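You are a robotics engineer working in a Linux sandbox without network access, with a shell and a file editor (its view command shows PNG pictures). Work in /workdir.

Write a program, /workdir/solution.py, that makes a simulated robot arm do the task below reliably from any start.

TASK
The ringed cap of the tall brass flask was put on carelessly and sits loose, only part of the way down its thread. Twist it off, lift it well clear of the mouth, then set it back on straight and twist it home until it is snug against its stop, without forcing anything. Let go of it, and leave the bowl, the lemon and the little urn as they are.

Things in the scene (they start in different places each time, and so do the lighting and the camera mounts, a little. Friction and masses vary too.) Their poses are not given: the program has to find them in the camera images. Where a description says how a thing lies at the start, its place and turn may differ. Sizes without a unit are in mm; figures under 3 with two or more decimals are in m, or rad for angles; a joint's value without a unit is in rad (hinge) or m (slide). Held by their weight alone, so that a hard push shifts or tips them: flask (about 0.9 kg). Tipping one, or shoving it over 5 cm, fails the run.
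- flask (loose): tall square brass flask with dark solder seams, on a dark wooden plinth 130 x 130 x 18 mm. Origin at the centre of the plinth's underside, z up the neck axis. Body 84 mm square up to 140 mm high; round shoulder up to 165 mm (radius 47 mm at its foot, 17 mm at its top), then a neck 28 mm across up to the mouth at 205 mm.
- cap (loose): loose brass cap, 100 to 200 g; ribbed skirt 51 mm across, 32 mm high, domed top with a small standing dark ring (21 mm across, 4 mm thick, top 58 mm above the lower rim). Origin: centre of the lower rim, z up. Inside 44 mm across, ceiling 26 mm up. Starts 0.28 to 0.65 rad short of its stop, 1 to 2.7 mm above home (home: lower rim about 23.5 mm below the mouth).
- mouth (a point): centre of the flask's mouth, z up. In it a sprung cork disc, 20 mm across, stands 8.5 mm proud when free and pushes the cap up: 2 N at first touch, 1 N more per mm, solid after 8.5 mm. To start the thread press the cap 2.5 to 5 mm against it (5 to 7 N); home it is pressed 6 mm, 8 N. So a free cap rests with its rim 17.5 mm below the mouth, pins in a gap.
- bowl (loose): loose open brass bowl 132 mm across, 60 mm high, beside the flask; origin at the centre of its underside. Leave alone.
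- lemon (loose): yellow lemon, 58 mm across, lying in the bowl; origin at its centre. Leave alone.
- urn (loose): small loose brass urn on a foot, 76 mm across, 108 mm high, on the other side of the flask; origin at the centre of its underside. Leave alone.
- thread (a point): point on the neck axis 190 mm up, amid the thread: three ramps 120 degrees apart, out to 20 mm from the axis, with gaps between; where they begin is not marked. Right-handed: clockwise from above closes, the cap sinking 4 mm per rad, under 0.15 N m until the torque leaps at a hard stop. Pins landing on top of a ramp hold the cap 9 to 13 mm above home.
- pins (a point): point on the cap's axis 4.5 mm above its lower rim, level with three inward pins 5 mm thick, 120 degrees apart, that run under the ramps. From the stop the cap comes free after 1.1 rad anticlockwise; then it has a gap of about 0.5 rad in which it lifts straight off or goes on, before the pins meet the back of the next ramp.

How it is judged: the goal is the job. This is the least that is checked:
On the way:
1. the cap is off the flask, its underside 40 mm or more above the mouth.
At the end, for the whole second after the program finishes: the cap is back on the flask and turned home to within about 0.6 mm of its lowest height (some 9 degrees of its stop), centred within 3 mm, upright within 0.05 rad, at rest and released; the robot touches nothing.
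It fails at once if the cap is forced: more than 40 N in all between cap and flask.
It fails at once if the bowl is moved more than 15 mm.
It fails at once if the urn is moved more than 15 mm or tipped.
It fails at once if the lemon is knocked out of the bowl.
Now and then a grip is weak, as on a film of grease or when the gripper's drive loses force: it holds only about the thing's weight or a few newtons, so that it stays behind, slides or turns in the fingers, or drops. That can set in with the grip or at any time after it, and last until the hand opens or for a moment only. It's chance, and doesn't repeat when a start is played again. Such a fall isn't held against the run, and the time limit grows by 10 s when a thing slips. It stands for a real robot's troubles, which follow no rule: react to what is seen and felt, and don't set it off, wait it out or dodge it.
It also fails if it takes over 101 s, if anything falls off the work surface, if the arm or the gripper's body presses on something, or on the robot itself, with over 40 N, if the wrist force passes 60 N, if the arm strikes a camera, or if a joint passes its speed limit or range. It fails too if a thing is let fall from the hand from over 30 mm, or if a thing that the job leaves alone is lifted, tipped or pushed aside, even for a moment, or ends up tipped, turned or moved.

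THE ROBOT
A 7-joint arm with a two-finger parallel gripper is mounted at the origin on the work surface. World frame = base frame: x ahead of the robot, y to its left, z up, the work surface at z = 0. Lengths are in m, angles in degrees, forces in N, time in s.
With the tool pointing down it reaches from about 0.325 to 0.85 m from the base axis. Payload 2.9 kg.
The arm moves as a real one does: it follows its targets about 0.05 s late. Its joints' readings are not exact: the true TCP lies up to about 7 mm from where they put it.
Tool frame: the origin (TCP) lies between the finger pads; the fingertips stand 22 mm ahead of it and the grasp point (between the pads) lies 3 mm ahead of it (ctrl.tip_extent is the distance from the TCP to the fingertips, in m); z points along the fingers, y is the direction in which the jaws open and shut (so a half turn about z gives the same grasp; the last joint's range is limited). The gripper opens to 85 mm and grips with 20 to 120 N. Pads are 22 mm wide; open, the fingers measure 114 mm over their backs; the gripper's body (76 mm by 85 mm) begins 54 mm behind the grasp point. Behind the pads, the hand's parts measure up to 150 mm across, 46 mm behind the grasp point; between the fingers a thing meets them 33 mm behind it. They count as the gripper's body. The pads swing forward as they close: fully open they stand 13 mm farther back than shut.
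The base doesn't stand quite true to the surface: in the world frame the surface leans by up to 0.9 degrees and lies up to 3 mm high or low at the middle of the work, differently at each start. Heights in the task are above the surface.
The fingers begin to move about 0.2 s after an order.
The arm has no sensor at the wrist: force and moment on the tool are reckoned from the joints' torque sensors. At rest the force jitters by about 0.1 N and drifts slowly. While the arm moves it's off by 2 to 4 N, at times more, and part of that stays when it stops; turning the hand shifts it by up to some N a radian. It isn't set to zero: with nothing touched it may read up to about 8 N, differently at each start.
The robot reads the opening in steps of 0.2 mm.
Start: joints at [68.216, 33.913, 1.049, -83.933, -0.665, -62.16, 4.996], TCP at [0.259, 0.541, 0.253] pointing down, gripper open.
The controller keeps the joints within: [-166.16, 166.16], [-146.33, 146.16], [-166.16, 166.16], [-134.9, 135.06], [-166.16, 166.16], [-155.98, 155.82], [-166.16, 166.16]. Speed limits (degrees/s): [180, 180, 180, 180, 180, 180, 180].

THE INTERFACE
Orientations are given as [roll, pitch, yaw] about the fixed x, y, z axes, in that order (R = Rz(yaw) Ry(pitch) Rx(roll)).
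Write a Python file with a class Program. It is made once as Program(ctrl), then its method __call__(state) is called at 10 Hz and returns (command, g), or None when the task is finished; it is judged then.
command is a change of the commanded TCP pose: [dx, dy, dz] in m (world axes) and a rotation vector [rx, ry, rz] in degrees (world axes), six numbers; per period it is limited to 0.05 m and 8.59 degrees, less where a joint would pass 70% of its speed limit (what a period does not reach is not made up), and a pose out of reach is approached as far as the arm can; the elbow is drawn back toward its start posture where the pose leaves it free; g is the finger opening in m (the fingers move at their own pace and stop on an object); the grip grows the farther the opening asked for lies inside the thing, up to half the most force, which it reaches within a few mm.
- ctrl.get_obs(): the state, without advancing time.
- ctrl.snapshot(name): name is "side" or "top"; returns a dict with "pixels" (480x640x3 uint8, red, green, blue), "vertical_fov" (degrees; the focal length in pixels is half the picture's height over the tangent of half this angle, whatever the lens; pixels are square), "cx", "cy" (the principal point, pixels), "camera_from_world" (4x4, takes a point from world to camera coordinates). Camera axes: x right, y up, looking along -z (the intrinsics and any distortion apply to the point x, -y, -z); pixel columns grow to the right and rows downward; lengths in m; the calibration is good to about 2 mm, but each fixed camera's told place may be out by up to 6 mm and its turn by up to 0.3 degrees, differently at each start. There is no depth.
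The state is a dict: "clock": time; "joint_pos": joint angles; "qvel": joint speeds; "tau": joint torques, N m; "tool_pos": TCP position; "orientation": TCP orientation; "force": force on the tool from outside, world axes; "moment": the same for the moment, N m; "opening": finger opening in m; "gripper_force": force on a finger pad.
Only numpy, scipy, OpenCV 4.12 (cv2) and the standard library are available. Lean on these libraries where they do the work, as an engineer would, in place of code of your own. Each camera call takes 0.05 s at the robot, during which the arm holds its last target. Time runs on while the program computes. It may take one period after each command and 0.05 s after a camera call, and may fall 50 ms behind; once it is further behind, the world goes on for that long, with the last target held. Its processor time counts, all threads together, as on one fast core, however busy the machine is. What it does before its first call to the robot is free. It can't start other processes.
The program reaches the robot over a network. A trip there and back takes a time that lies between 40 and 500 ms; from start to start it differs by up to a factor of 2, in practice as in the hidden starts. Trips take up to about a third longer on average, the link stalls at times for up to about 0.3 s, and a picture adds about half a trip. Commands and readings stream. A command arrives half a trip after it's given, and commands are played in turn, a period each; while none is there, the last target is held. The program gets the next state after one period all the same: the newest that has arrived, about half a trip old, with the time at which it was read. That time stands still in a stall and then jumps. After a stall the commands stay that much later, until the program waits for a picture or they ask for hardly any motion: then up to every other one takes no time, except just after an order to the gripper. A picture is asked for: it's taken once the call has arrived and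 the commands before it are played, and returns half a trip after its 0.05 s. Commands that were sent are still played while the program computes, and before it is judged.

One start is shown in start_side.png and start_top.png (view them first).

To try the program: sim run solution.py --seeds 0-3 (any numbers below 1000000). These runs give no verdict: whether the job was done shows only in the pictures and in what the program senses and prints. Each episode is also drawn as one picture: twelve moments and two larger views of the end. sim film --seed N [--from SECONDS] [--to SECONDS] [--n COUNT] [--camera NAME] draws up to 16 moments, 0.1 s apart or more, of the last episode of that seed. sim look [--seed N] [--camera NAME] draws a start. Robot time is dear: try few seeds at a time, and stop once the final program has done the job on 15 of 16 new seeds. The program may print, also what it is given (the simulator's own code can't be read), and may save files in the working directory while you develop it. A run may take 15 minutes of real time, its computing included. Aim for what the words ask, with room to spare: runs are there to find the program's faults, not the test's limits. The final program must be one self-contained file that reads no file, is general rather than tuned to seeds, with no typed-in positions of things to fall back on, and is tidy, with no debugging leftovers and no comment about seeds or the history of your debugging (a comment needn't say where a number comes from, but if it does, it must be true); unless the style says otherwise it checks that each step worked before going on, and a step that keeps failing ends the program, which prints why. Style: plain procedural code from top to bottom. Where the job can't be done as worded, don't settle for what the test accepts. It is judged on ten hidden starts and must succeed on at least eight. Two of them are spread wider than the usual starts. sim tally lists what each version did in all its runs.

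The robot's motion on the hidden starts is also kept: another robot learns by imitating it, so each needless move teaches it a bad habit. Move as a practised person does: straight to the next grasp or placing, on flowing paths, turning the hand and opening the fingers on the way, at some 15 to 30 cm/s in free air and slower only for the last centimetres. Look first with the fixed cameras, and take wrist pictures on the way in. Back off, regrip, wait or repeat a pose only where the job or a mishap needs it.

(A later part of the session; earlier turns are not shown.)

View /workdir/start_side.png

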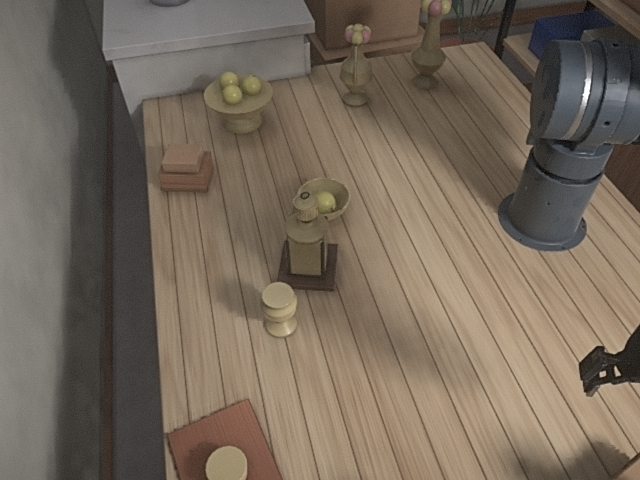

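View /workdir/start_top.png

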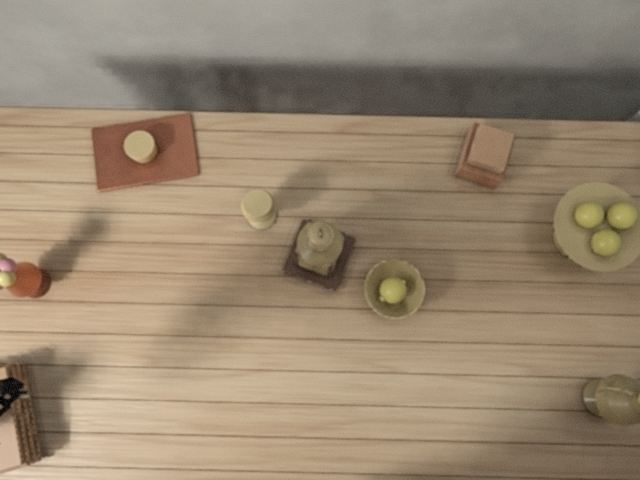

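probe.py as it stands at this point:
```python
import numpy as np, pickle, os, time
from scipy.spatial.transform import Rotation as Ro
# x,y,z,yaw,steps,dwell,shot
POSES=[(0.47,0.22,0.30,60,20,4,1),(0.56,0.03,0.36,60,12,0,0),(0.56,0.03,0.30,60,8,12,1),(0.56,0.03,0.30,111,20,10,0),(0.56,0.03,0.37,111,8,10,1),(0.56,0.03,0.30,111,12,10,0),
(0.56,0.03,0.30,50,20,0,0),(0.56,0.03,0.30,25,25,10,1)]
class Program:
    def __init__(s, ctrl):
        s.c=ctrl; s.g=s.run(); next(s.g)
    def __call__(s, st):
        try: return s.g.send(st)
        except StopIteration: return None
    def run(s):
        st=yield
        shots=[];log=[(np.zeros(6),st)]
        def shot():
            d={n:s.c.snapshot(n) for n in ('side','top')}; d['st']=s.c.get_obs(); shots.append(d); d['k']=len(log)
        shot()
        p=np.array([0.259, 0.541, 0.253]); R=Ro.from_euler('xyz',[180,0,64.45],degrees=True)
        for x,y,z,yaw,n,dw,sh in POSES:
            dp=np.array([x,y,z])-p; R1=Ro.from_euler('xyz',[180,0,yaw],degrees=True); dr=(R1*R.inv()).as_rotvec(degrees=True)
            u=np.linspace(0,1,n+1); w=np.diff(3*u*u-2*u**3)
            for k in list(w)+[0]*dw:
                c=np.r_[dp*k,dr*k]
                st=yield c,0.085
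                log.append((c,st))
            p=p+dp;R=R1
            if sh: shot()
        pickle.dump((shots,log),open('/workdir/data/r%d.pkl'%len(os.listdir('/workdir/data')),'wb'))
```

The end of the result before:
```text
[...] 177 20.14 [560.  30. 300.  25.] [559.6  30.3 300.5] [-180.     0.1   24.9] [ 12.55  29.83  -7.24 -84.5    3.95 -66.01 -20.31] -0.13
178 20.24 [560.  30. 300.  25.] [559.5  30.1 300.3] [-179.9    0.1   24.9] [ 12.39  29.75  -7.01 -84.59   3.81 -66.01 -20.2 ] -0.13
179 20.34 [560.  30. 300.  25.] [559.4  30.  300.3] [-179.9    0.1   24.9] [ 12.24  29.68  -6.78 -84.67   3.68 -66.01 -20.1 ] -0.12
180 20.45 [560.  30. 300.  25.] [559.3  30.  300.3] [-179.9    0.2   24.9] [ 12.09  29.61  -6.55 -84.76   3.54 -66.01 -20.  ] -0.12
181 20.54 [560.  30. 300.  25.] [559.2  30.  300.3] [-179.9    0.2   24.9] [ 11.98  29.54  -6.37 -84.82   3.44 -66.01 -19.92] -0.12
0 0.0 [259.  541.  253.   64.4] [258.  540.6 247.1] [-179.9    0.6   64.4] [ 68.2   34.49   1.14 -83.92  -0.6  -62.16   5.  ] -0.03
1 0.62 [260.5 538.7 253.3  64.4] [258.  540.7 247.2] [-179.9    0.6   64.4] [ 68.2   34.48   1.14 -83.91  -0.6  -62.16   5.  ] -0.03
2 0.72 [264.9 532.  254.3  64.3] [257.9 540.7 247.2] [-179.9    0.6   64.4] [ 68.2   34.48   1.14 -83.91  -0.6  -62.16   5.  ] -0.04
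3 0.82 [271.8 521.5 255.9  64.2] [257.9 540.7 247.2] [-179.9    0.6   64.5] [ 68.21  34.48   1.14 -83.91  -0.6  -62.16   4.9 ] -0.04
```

```bash
cd /workdir; cat > u.py <<'E'
import pickle,cv2,numpy as np
from scipy.spatial.transform import Rotation as Ro
np.set_printoptions(precision=2,suppress=True,linewidth=200)
def proj(c,P):
    T=c['camera_from_world']; q=np.asarray(P)@T[:3,:3].T+T[:3,3]; f=240/np.tan(np.radians(c['vertical_fov'])/2)
    return np.stack([c['cx']+f*q[...,0]/-q[...,2],c['cy']-f*q[...,1]/-q[...,2]],-1)
def crop(c,P,r=60,n=480,g=1):
    u=proj(c,P); s=n/(2*r); M=np.array([[s,0,n/2-s*u[0]],[0,s,n/2-s*u[1]]])
    im=cv2.warpAffine(c['pixels'],M,(n,n),flags=cv2.INTER_CUBIC)
    return (255*(im/255.)**g).astype('uint8'),M
def save(rows): cv2.imwrite('v.png',np.vstack([np.hstack(r) for r in rows])[:,:,::-1])
E
python3 -c "
from u import *
rows=[]
for f in 'r2','r3':
  s,l=pickle.load(open('data/%s.pkl'%f,'rb'))
  rows.append([crop(s[i][c],s[i]['st']['tool_pos']+[0,0,.03],70,g=.7)[0] for i,c in [(1,'top'),(1,'side'),(2,'side'),(3,'side')]])
  rows.append([crop(s[0][c],[.55,0,.1],110)[0] for c in ('top','side')]+[crop(s[1][c],[.5,0.1,.1],240)[0] for c in ('top','side')])
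save(rows)"
```

View /workdir/v.png

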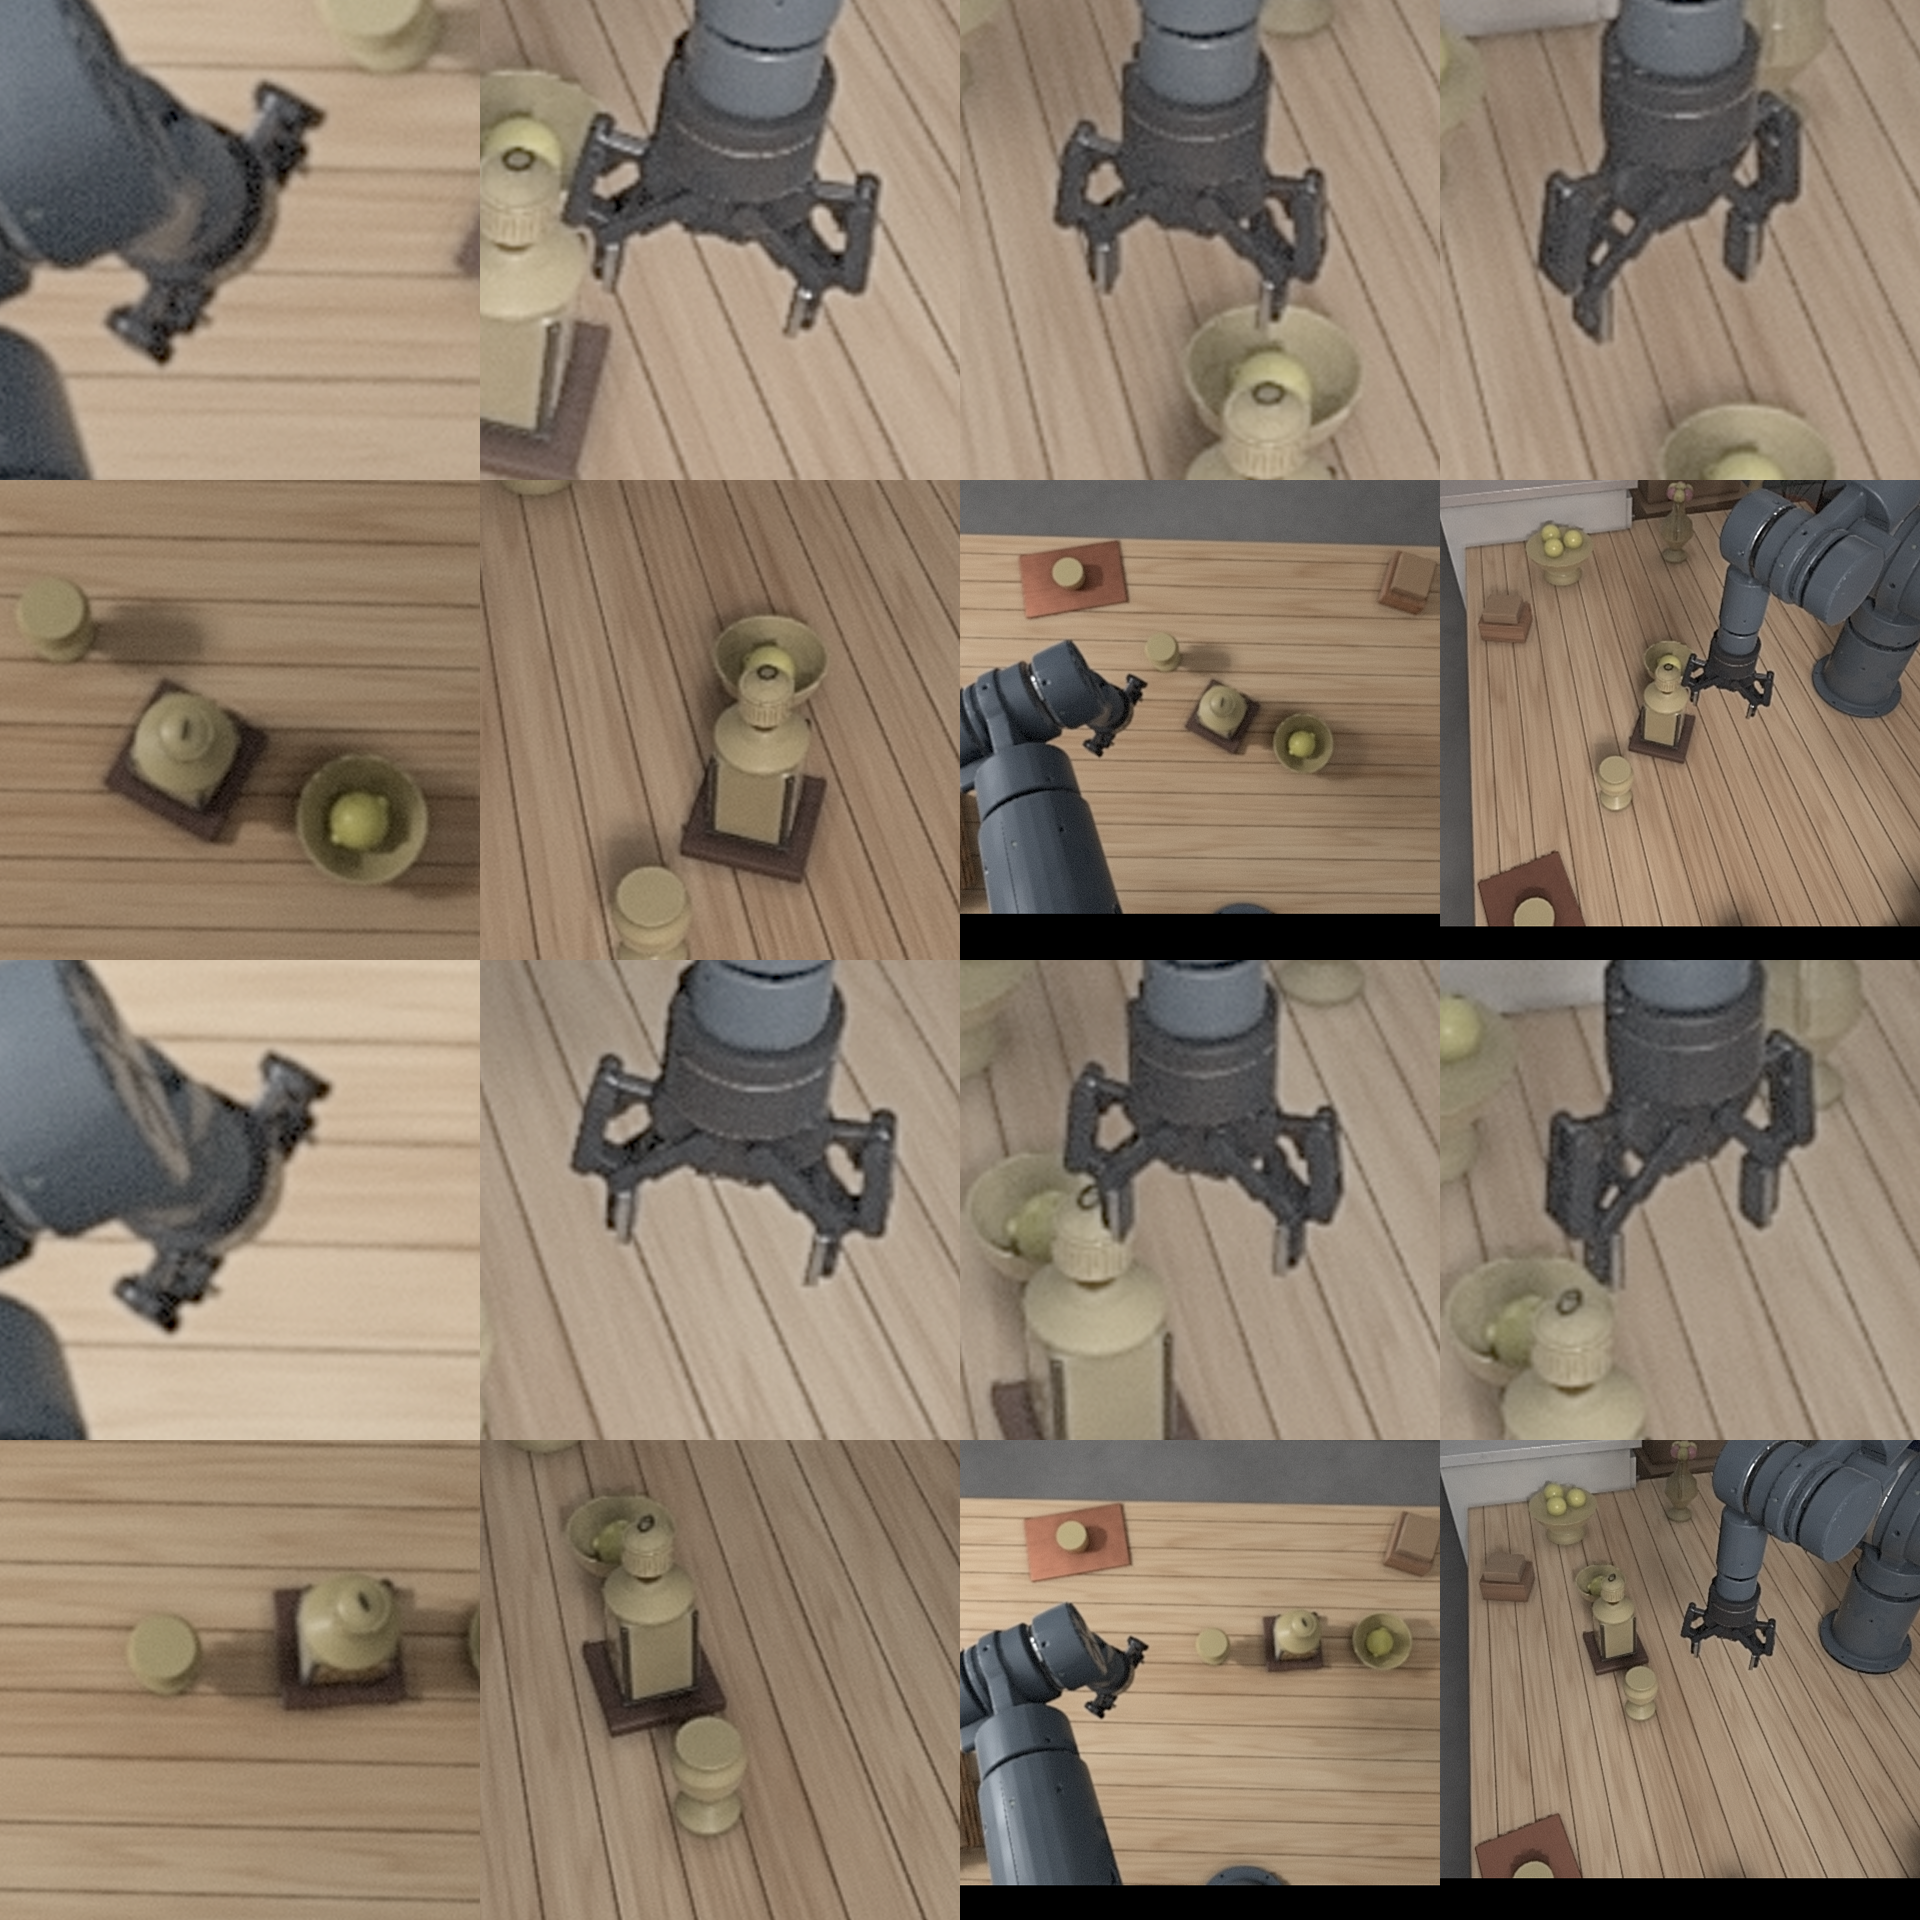

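```bash
cd /workdir; cat > fithand.py <<'E'
from u import *
from scipy.optimize import least_squares
# links y0 z0 y1 z1 thick width (mm)
L=np.array([[46.5,9,46.5,-28,8,22],[47,-30,68,-42,12,22],[68,-42,13,-79.5,10,35],[68,-40,63,-92,11,26],[63,-89,30,-85.5,10,20],[0,-60,0,-100,66,36]],float)
C=np.array([[37.5,-100,-150],[37.5,-90,-100]],float)
def parts(L,C):
    out=[]
    for y0,z0,y1,z1,t,w in L:
        a=np.array([y0,z0]);b=np.array([y1,z1]);d=(b-a)/np.linalg.norm(b-a);n=np.array([-d[1],d[0]])*t/2
        v=np.array([[x,*q] for x in(-w/2,w/2) for q in(a+n,a-n,b+n,b-n)])
        out+=[v,v*[1,-1,1]]
    th=np.linspace(0,2*np.pi,24,endpoint=False)
    for r,z0,z1 in C: out.append(np.array([[r*np.cos(t),r*np.sin(t),z] for t in th for z in(z0,z1)]))
    return [v/1e3 for v in out]
S=6;N=140
def rend(c,R,p,ps,o,sh=(0,0),sig=.7):
    im=np.zeros((N*S,N*S),'uint8')
    for v in ps:
        u=(proj(c,v@R.T+p)-o+sh+.5)*S-.5
        cv2.fillConvexPoly(im,cv2.convexHull(np.round(u*16).astype('int32')),255,shift=4)
    a=cv2.resize(im,(N,N),interpolation=cv2.INTER_AREA).astype('float32')/255
    return cv2.GaussianBlur(a,(0,0),sig)
V=[]
th=np.linspace(0,2*np.pi,24)
for f,ids in [('q1',[(1,'top'),(1,'side'),(2,'side'),(3,'side'),(4,'side')]),('r2',[(1,'top'),(1,'side'),(2,'side'),(3,'side'),(4,'side')]),('r3',[(1,'top'),(1,'side'),(2,'side'),(3,'side'),(4,'side')])]:
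    s,l=pickle.load(open('data/%s.pkl'%f,'rb'))
    for i,cn in ids:
        c=s[i][cn];st=s[i]['st'];R=Ro.from_euler('xyz',st['orientation'],degrees=True).as_matrix();p=st['tool_pos']
        o=np.round(proj(c,p+[0,0,.05])).astype(int)-N//2
        g=lambda im:im[o[1]:o[1]+N,o[0]:o[0]+N].astype('float32')[...,:2].mean(2)
        I=g(c['pixels']);B=g(s[0][cn]['pixels'])
        m=rend(c,R,p,parts(L,C),o)
        arm=rend(c,R,p,[np.array([[.045*np.cos(t),.045*np.sin(t),z] for t in th for z in(-.135,-.5)])],o)
        near=cv2.dilate((m>.5).astype('uint8'),np.ones((15,15)))>0
        w=near&(cv2.dilate(arm,np.ones((7,7)))<.01)
        gain=np.median((I/B)[w&(cv2.dilate(m,np.ones((7,7)))<.1)]); B=B*gain
        dark=np.median(I[w&(m>.9)])
        A=np.clip((B-I)/np.maximum(B-dark,20),0,1); w=w*np.clip((B-dark-20)/40,0,1)
        best=min((((rend(c,R,p,parts(L,C),o,(a,b))-A)**2*w).sum(),a,b) for a in range(-6,7,2) for b in range(-6,7,2))
        V.append(dict(c=c,R=R,p=p,o=o,A=A,w=w,sh=best[1:],n=(f,i,cn),I=I))
x0=np.r_[L.ravel(),C.ravel()];n=len(x0)
sd=np.full(n,5.);sd[[1]]=.05;sd[[30,32]]=.01;sd[5]=.3
def rv(v,x,sh): return ((rend(v['c'],v['R'],v['p'],parts(x[:L.size].reshape(L.shape),x[L.size:].reshape(C.shape)),v['o'],sh)-v['A'])*v['w'])[v['w']>0]
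x=x0.copy();sh=np.array([v['sh'] for v in V],float)
for it in range(10):
    H=np.zeros((n+2*len(V),)*2);gr=np.zeros(len(H));tot=0
    for k,v in enumerate(V):
        r=rv(v,x,sh[k]);idx=list(range(n))+[n+2*k,n+2*k+1]
        J=[(rv(v,x+e*.7,sh[k])-rv(v,x-e*.7,sh[k]))/1.4 if it>1 else r*0 for e in np.eye(n)]+[(rv(v,x,sh[k]+e*.5)-rv(v,x,sh[k]-e*.5)) for e in np.eye(2)]
        J=np.array(J);H[np.ix_(idx,idx)]+=J@J.T;gr[idx]+=J@r;tot+=r@r
    H[:n,:n]+=np.diag(1/sd**2);gr[:n]+=(x-x0)/sd**2
    d=-np.linalg.solve(H,gr);x+=d[:n];sh+=d[n:].reshape(-1,2);print(tot)
print(x[:L.size].reshape(L.shape).round(1),x[L.size:].reshape(C.shape).round(1))
ims=[]
for v,s_ in zip(V,sh):
    print(v['n'],s_)
    m=rend(v['c'],v['R'],v['p'],parts(x[:L.size].reshape(L.shape),x[L.size:].reshape(C.shape)),v['o'],s_)
    ims.append(cv2.resize((np.dstack([m,v['A'],v['A']])*(.3+.7*v['w'][...,None])*255).astype('uint8'),None,fx=2.7,fy=2.7))
save([ims[:5],ims[5:10],ims[10:]])
E
time python3 fithand.py
```

View /workdir/v.png

```text
3676.8438
3434.3179
3394.7522
2721.3564
2324.8625
2111.7915
1963.5386
1873.6393
1790.8848
1673.6984
[[ 47.5   9.   51.6 -29.8   9.4  21.1]
 [ 40.3 -29.2  71.5 -42.6  13.9  14.3]
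 [ 56.5 -34.4   7.4 -66.    6.2  27.9]
 [ 68.5 -35.4  61.9 -90.6  10.8  25.2]
 [ 61.7 -79.   30.7 -86.3  10.   12.7]
 [  0.  -51.2   0.  -96.   74.1  23.6]] [[  36.  -102.1 -150. ]
 [  30.3  -94.9 -100. ]]
('q1', 1, 'top') [-6.32  1.82]
('q1', 1, 'side') [ 1.27 -2.45]
('q1', 2, 'side') [ 0.94 -2.54]
('q1', 3, 'side') [ 1.25 -1.17]
('q1', 4, 'side') [ 1.5  -3.82]
('r2', 1, 'top') [-3.71 -3.8 ]
('r2', 1, 'side') [-2.31  2.  ]
('r2', 2, 'side') [-3.29  1.63]
('r2', 3, 'side') [-2.96 -0.03]
('r2', 4, 'side') [-2.85  1.54]
('r3', 1, 'top') [-1.75 -0.9 ]
('r3', 1, 'side') [ 2.11 -2.35]
('r3', 2, 'side') [ 0.69 -3.  ]
('r3', 3, 'side') [ 0.56 -4.54]
('r3', 4, 'side') [ 0.61 -2.91]

real	0m20.848s
user	0m20.289s
sys	0m1.080s
```

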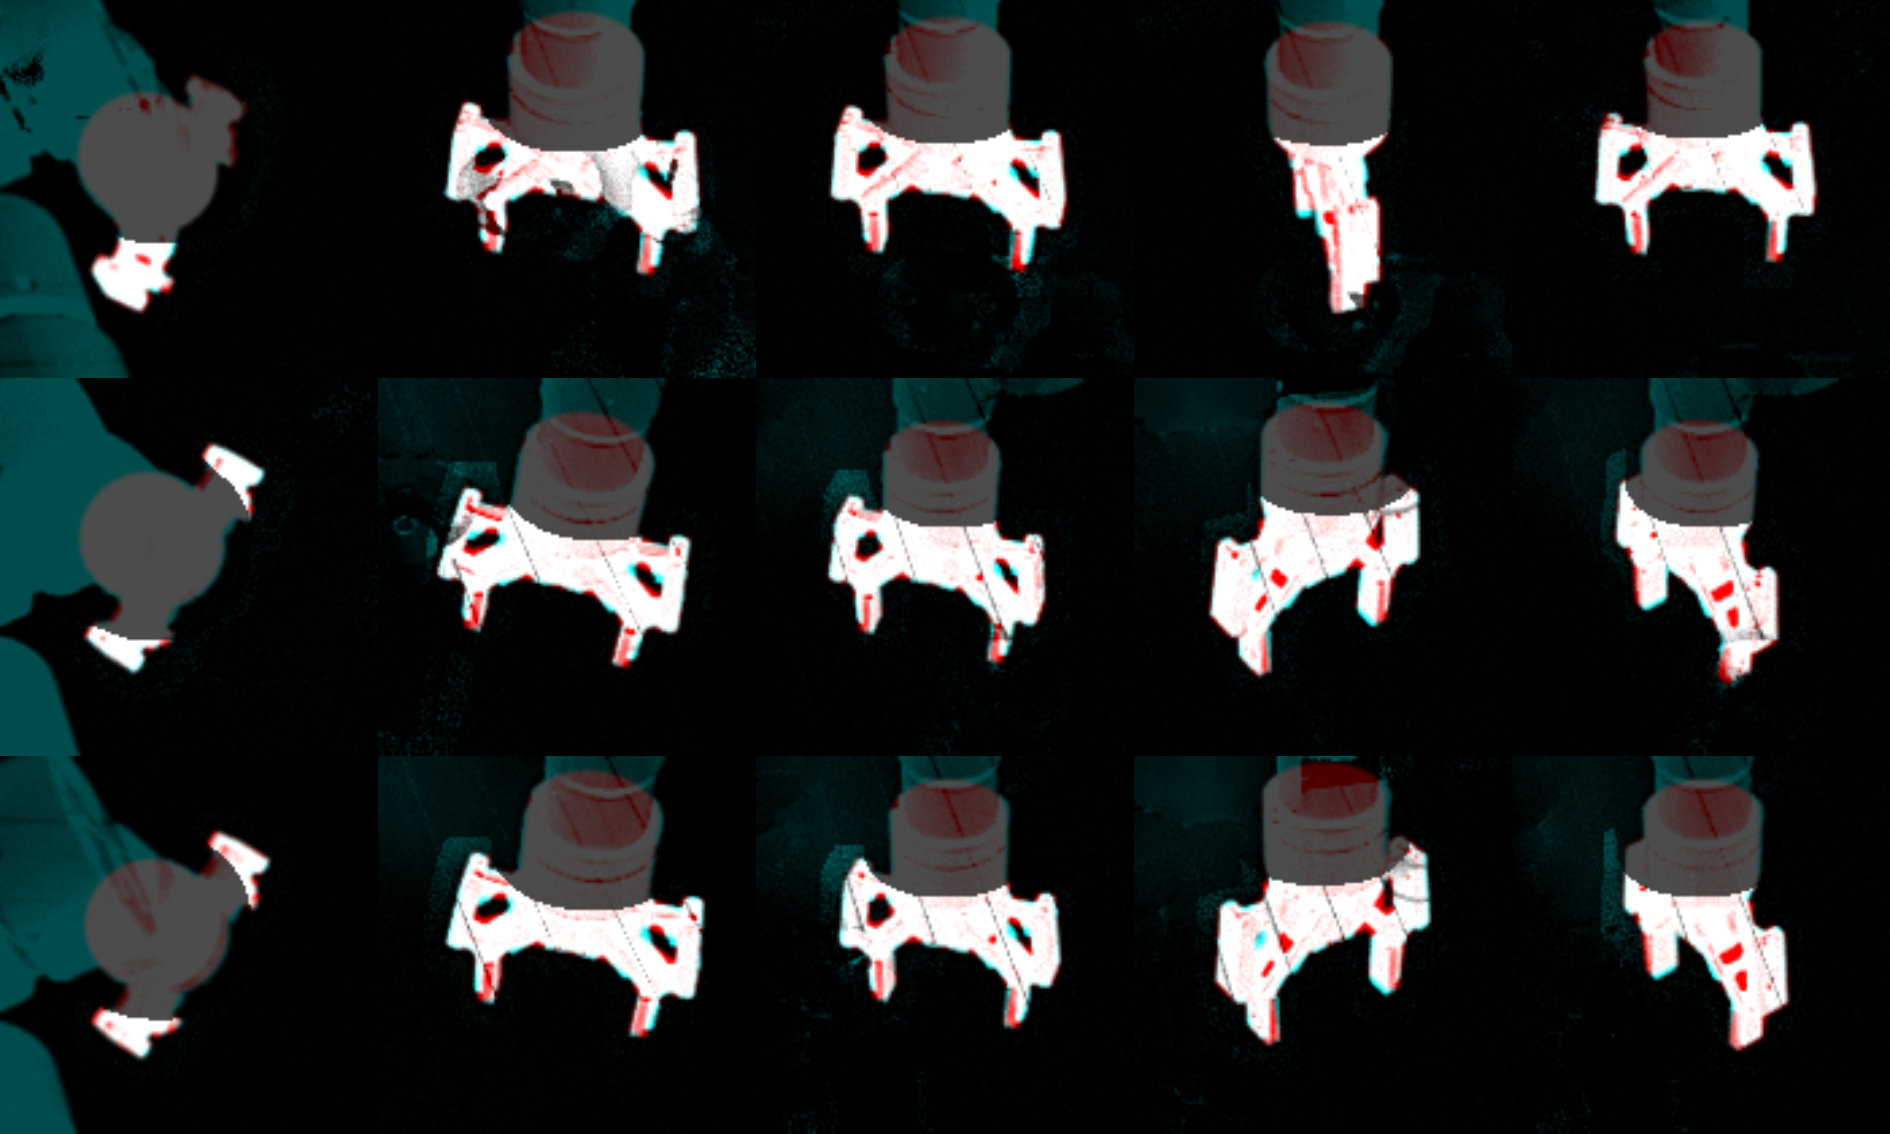

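```bash
cd /workdir; cat > probe.py <<'E'
import numpy as np, pickle, os, time
from scipy.spatial.transform import Rotation as Ro
k=len(os.listdir('/workdir/data'))
POSES=[(0.45+0.03*(k%4),0.22,0.30,55,18,5,1),(0.56,0.03,0.30,[30,80,100,10][k%4],12,6,1)]
class Program:
    def __init__(s, ctrl):
        s.c=ctrl; s.g=s.run(); next(s.g)
    def __call__(s, st):
        try: return s.g.send(st)
        except StopIteration: return None
    def run(s):
        st=yield
        shots=[];log=[(np.zeros(6),st)]
        def shot(names):
            d={}
            for n in names:
                d[n]=s.c.snapshot(n); d[n]['st']=s.c.get_obs()
            shots.append(d)
        shot(('side','top'))
        p=np.array([0.259, 0.541, 0.253]); R=Ro.from_euler('xyz',[180,0,64.45],degrees=True)
        for x,y,z,yaw,n,dw,sh in POSES:
            dp=np.array([x,y,z])-p; R1=Ro.from_euler('xyz',[180,0,yaw],degrees=True); dr=(R1*R.inv()).as_rotvec(degrees=True)
            u=np.linspace(0,1,n+1); w=np.diff(3*u*u-2*u**3)
            for k in list(w)+[0]*dw:
                c=np.r_[dp*k,dr*k]
                st=yield c,0.085
                log.append((c,st))
            p=p+dp;R=R1
            shot(('side','top') if y>.1 else ('side',))
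        pickle.dump((shots,log),open('/workdir/data/s%d.pkl'%len(os.listdir('/workdir/data')),'wb'))
E
for s in 4 5 6 7 8 9; do sim run probe.py --seeds $s | head -1; done; ls data
cat > vis.py <<'E'
import cv2,numpy as np
from scipy.optimize import minimize
UP=np.array([0,0,1.])
def project(shot, points):
    T=shot['camera_from_world']; q=np.asarray(points)@T[:3,:3].T+T[:3,3]
    f=shot['pixels'].shape[0]/2/np.tan(np.radians(shot['vertical_fov'])/2)
    return np.stack([shot['cx']-f*q[...,0]/q[...,2],shot['cy']+f*q[...,1]/q[...,2]],-1)
def grey(shot): return shot['pixels'][...,:2].mean(2,dtype=np.float32)
def find_plinth(shots):
    cell=0.004;half=22
    xs=np.arange(0.22,0.94,cell);ys=np.arange(-0.5,0.5,cell)
    grid=np.stack([*np.meshgrid(xs,ys,indexing='ij'),np.full((len(xs),len(ys)),0.018)],-1)
    plan=0
    for shot in shots:
        img=cv2.GaussianBlur(np.log(grey(shot)+8),(0,0),0.8)
        plan=plan+cv2.remap(img,project(shot,grid).astype('float32'),None,cv2.INTER_LINEAR,borderMode=cv2.BORDER_REPLICATE)
    a,b=np.mgrid[-half:half+1,-half:half+1]*cell
    best=(-1,)
    for yaw in np.radians(np.arange(0,90,7.5)):
        r=np.maximum(abs(a*np.cos(yaw)+b*np.sin(yaw)),abs(b*np.cos(yaw)-a*np.sin(yaw)))
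        t=np.clip((abs(r-0.0535)-0.0115)/cell+.5,0,1).astype('float32')
        sc=cv2.matchTemplate(plan,t,cv2.TM_CCOEFF_NORMED)
        i,j=np.unravel_index(sc.argmax(),sc.shape)
        if sc[i,j]>best[0]: best=(sc[i,j],xs[i+half],ys[j+half],yaw);keep=sc.copy();cv2.circle(keep,(j,i),15,0,-1)
    return best+(keep.max(),)
E
python3 -c "
from u import *
from vis import *
import glob,time
rows=[]
for f in sorted(glob.glob('data/*.pkl')):
    d=pickle.load(open(f,'rb')); d=d if isinstance(d,dict) else d[0][0]
    t=time.process_time();b=find_plinth([d['side'],d['top']]);print(f,np.array(b).round(3).tolist(),time.process_time()-t)
    rows.append(np.vstack([crop(d[c],[b[1],b[2],.22],24,380)[0] for c in('side','top')]))
save([rows[:5],rows[5:10]])
"
```

View /workdir/v.png

```text
seed 4: ran (7.47 s)
seed 5: ran (7.69 s)
seed 6: ran (7.31 s)
seed 7: ran (7.31 s)
seed 8: ran (7.19 s)
seed 9: ran (6.95 s)
p0.pkl
q1.pkl
r2.pkl
r3.pkl
s4.pkl
s5.pkl
s6.pkl
s7.pkl
s8.pkl
s9.pkl
data/p0.pkl [0.777, 0.472, -0.004, 1.047, 0.342] 0.03861539299999994
data/q1.pkl [0.523, 0.488, 0.096, 0.524, 0.387] 0.03382208699999989
data/r2.pkl [0.805, 0.524, 0.056, 1.047, 0.408] 0.034711539999999985
data/r3.pkl [0.656, 0.604, -0.104, 0.0, 0.424] 0.033399367999999985
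data/s4.pkl [0.687, 0.7, 0.04, 1.047, 0.289] 0.03207581599999987
data/s5.pkl [0.65, 0.52, 0.152, 1.309, 0.323] 0.03265436799999999
data/s6.pkl [0.59, 0.456, -0.112, 1.44, 0.39] 0.03453139499999991
data/s7.pkl [0.738, 0.476, 0.104, 1.178, 0.427] 0.033562163999999894
data/s8.pkl [0.675, 0.436, 0.064, 0.262, 0.403] 0.032768563000000084
data/s9.pkl [0.656, 0.604, 0.06, 0.393, 0.371] 0.032227908999999944
```

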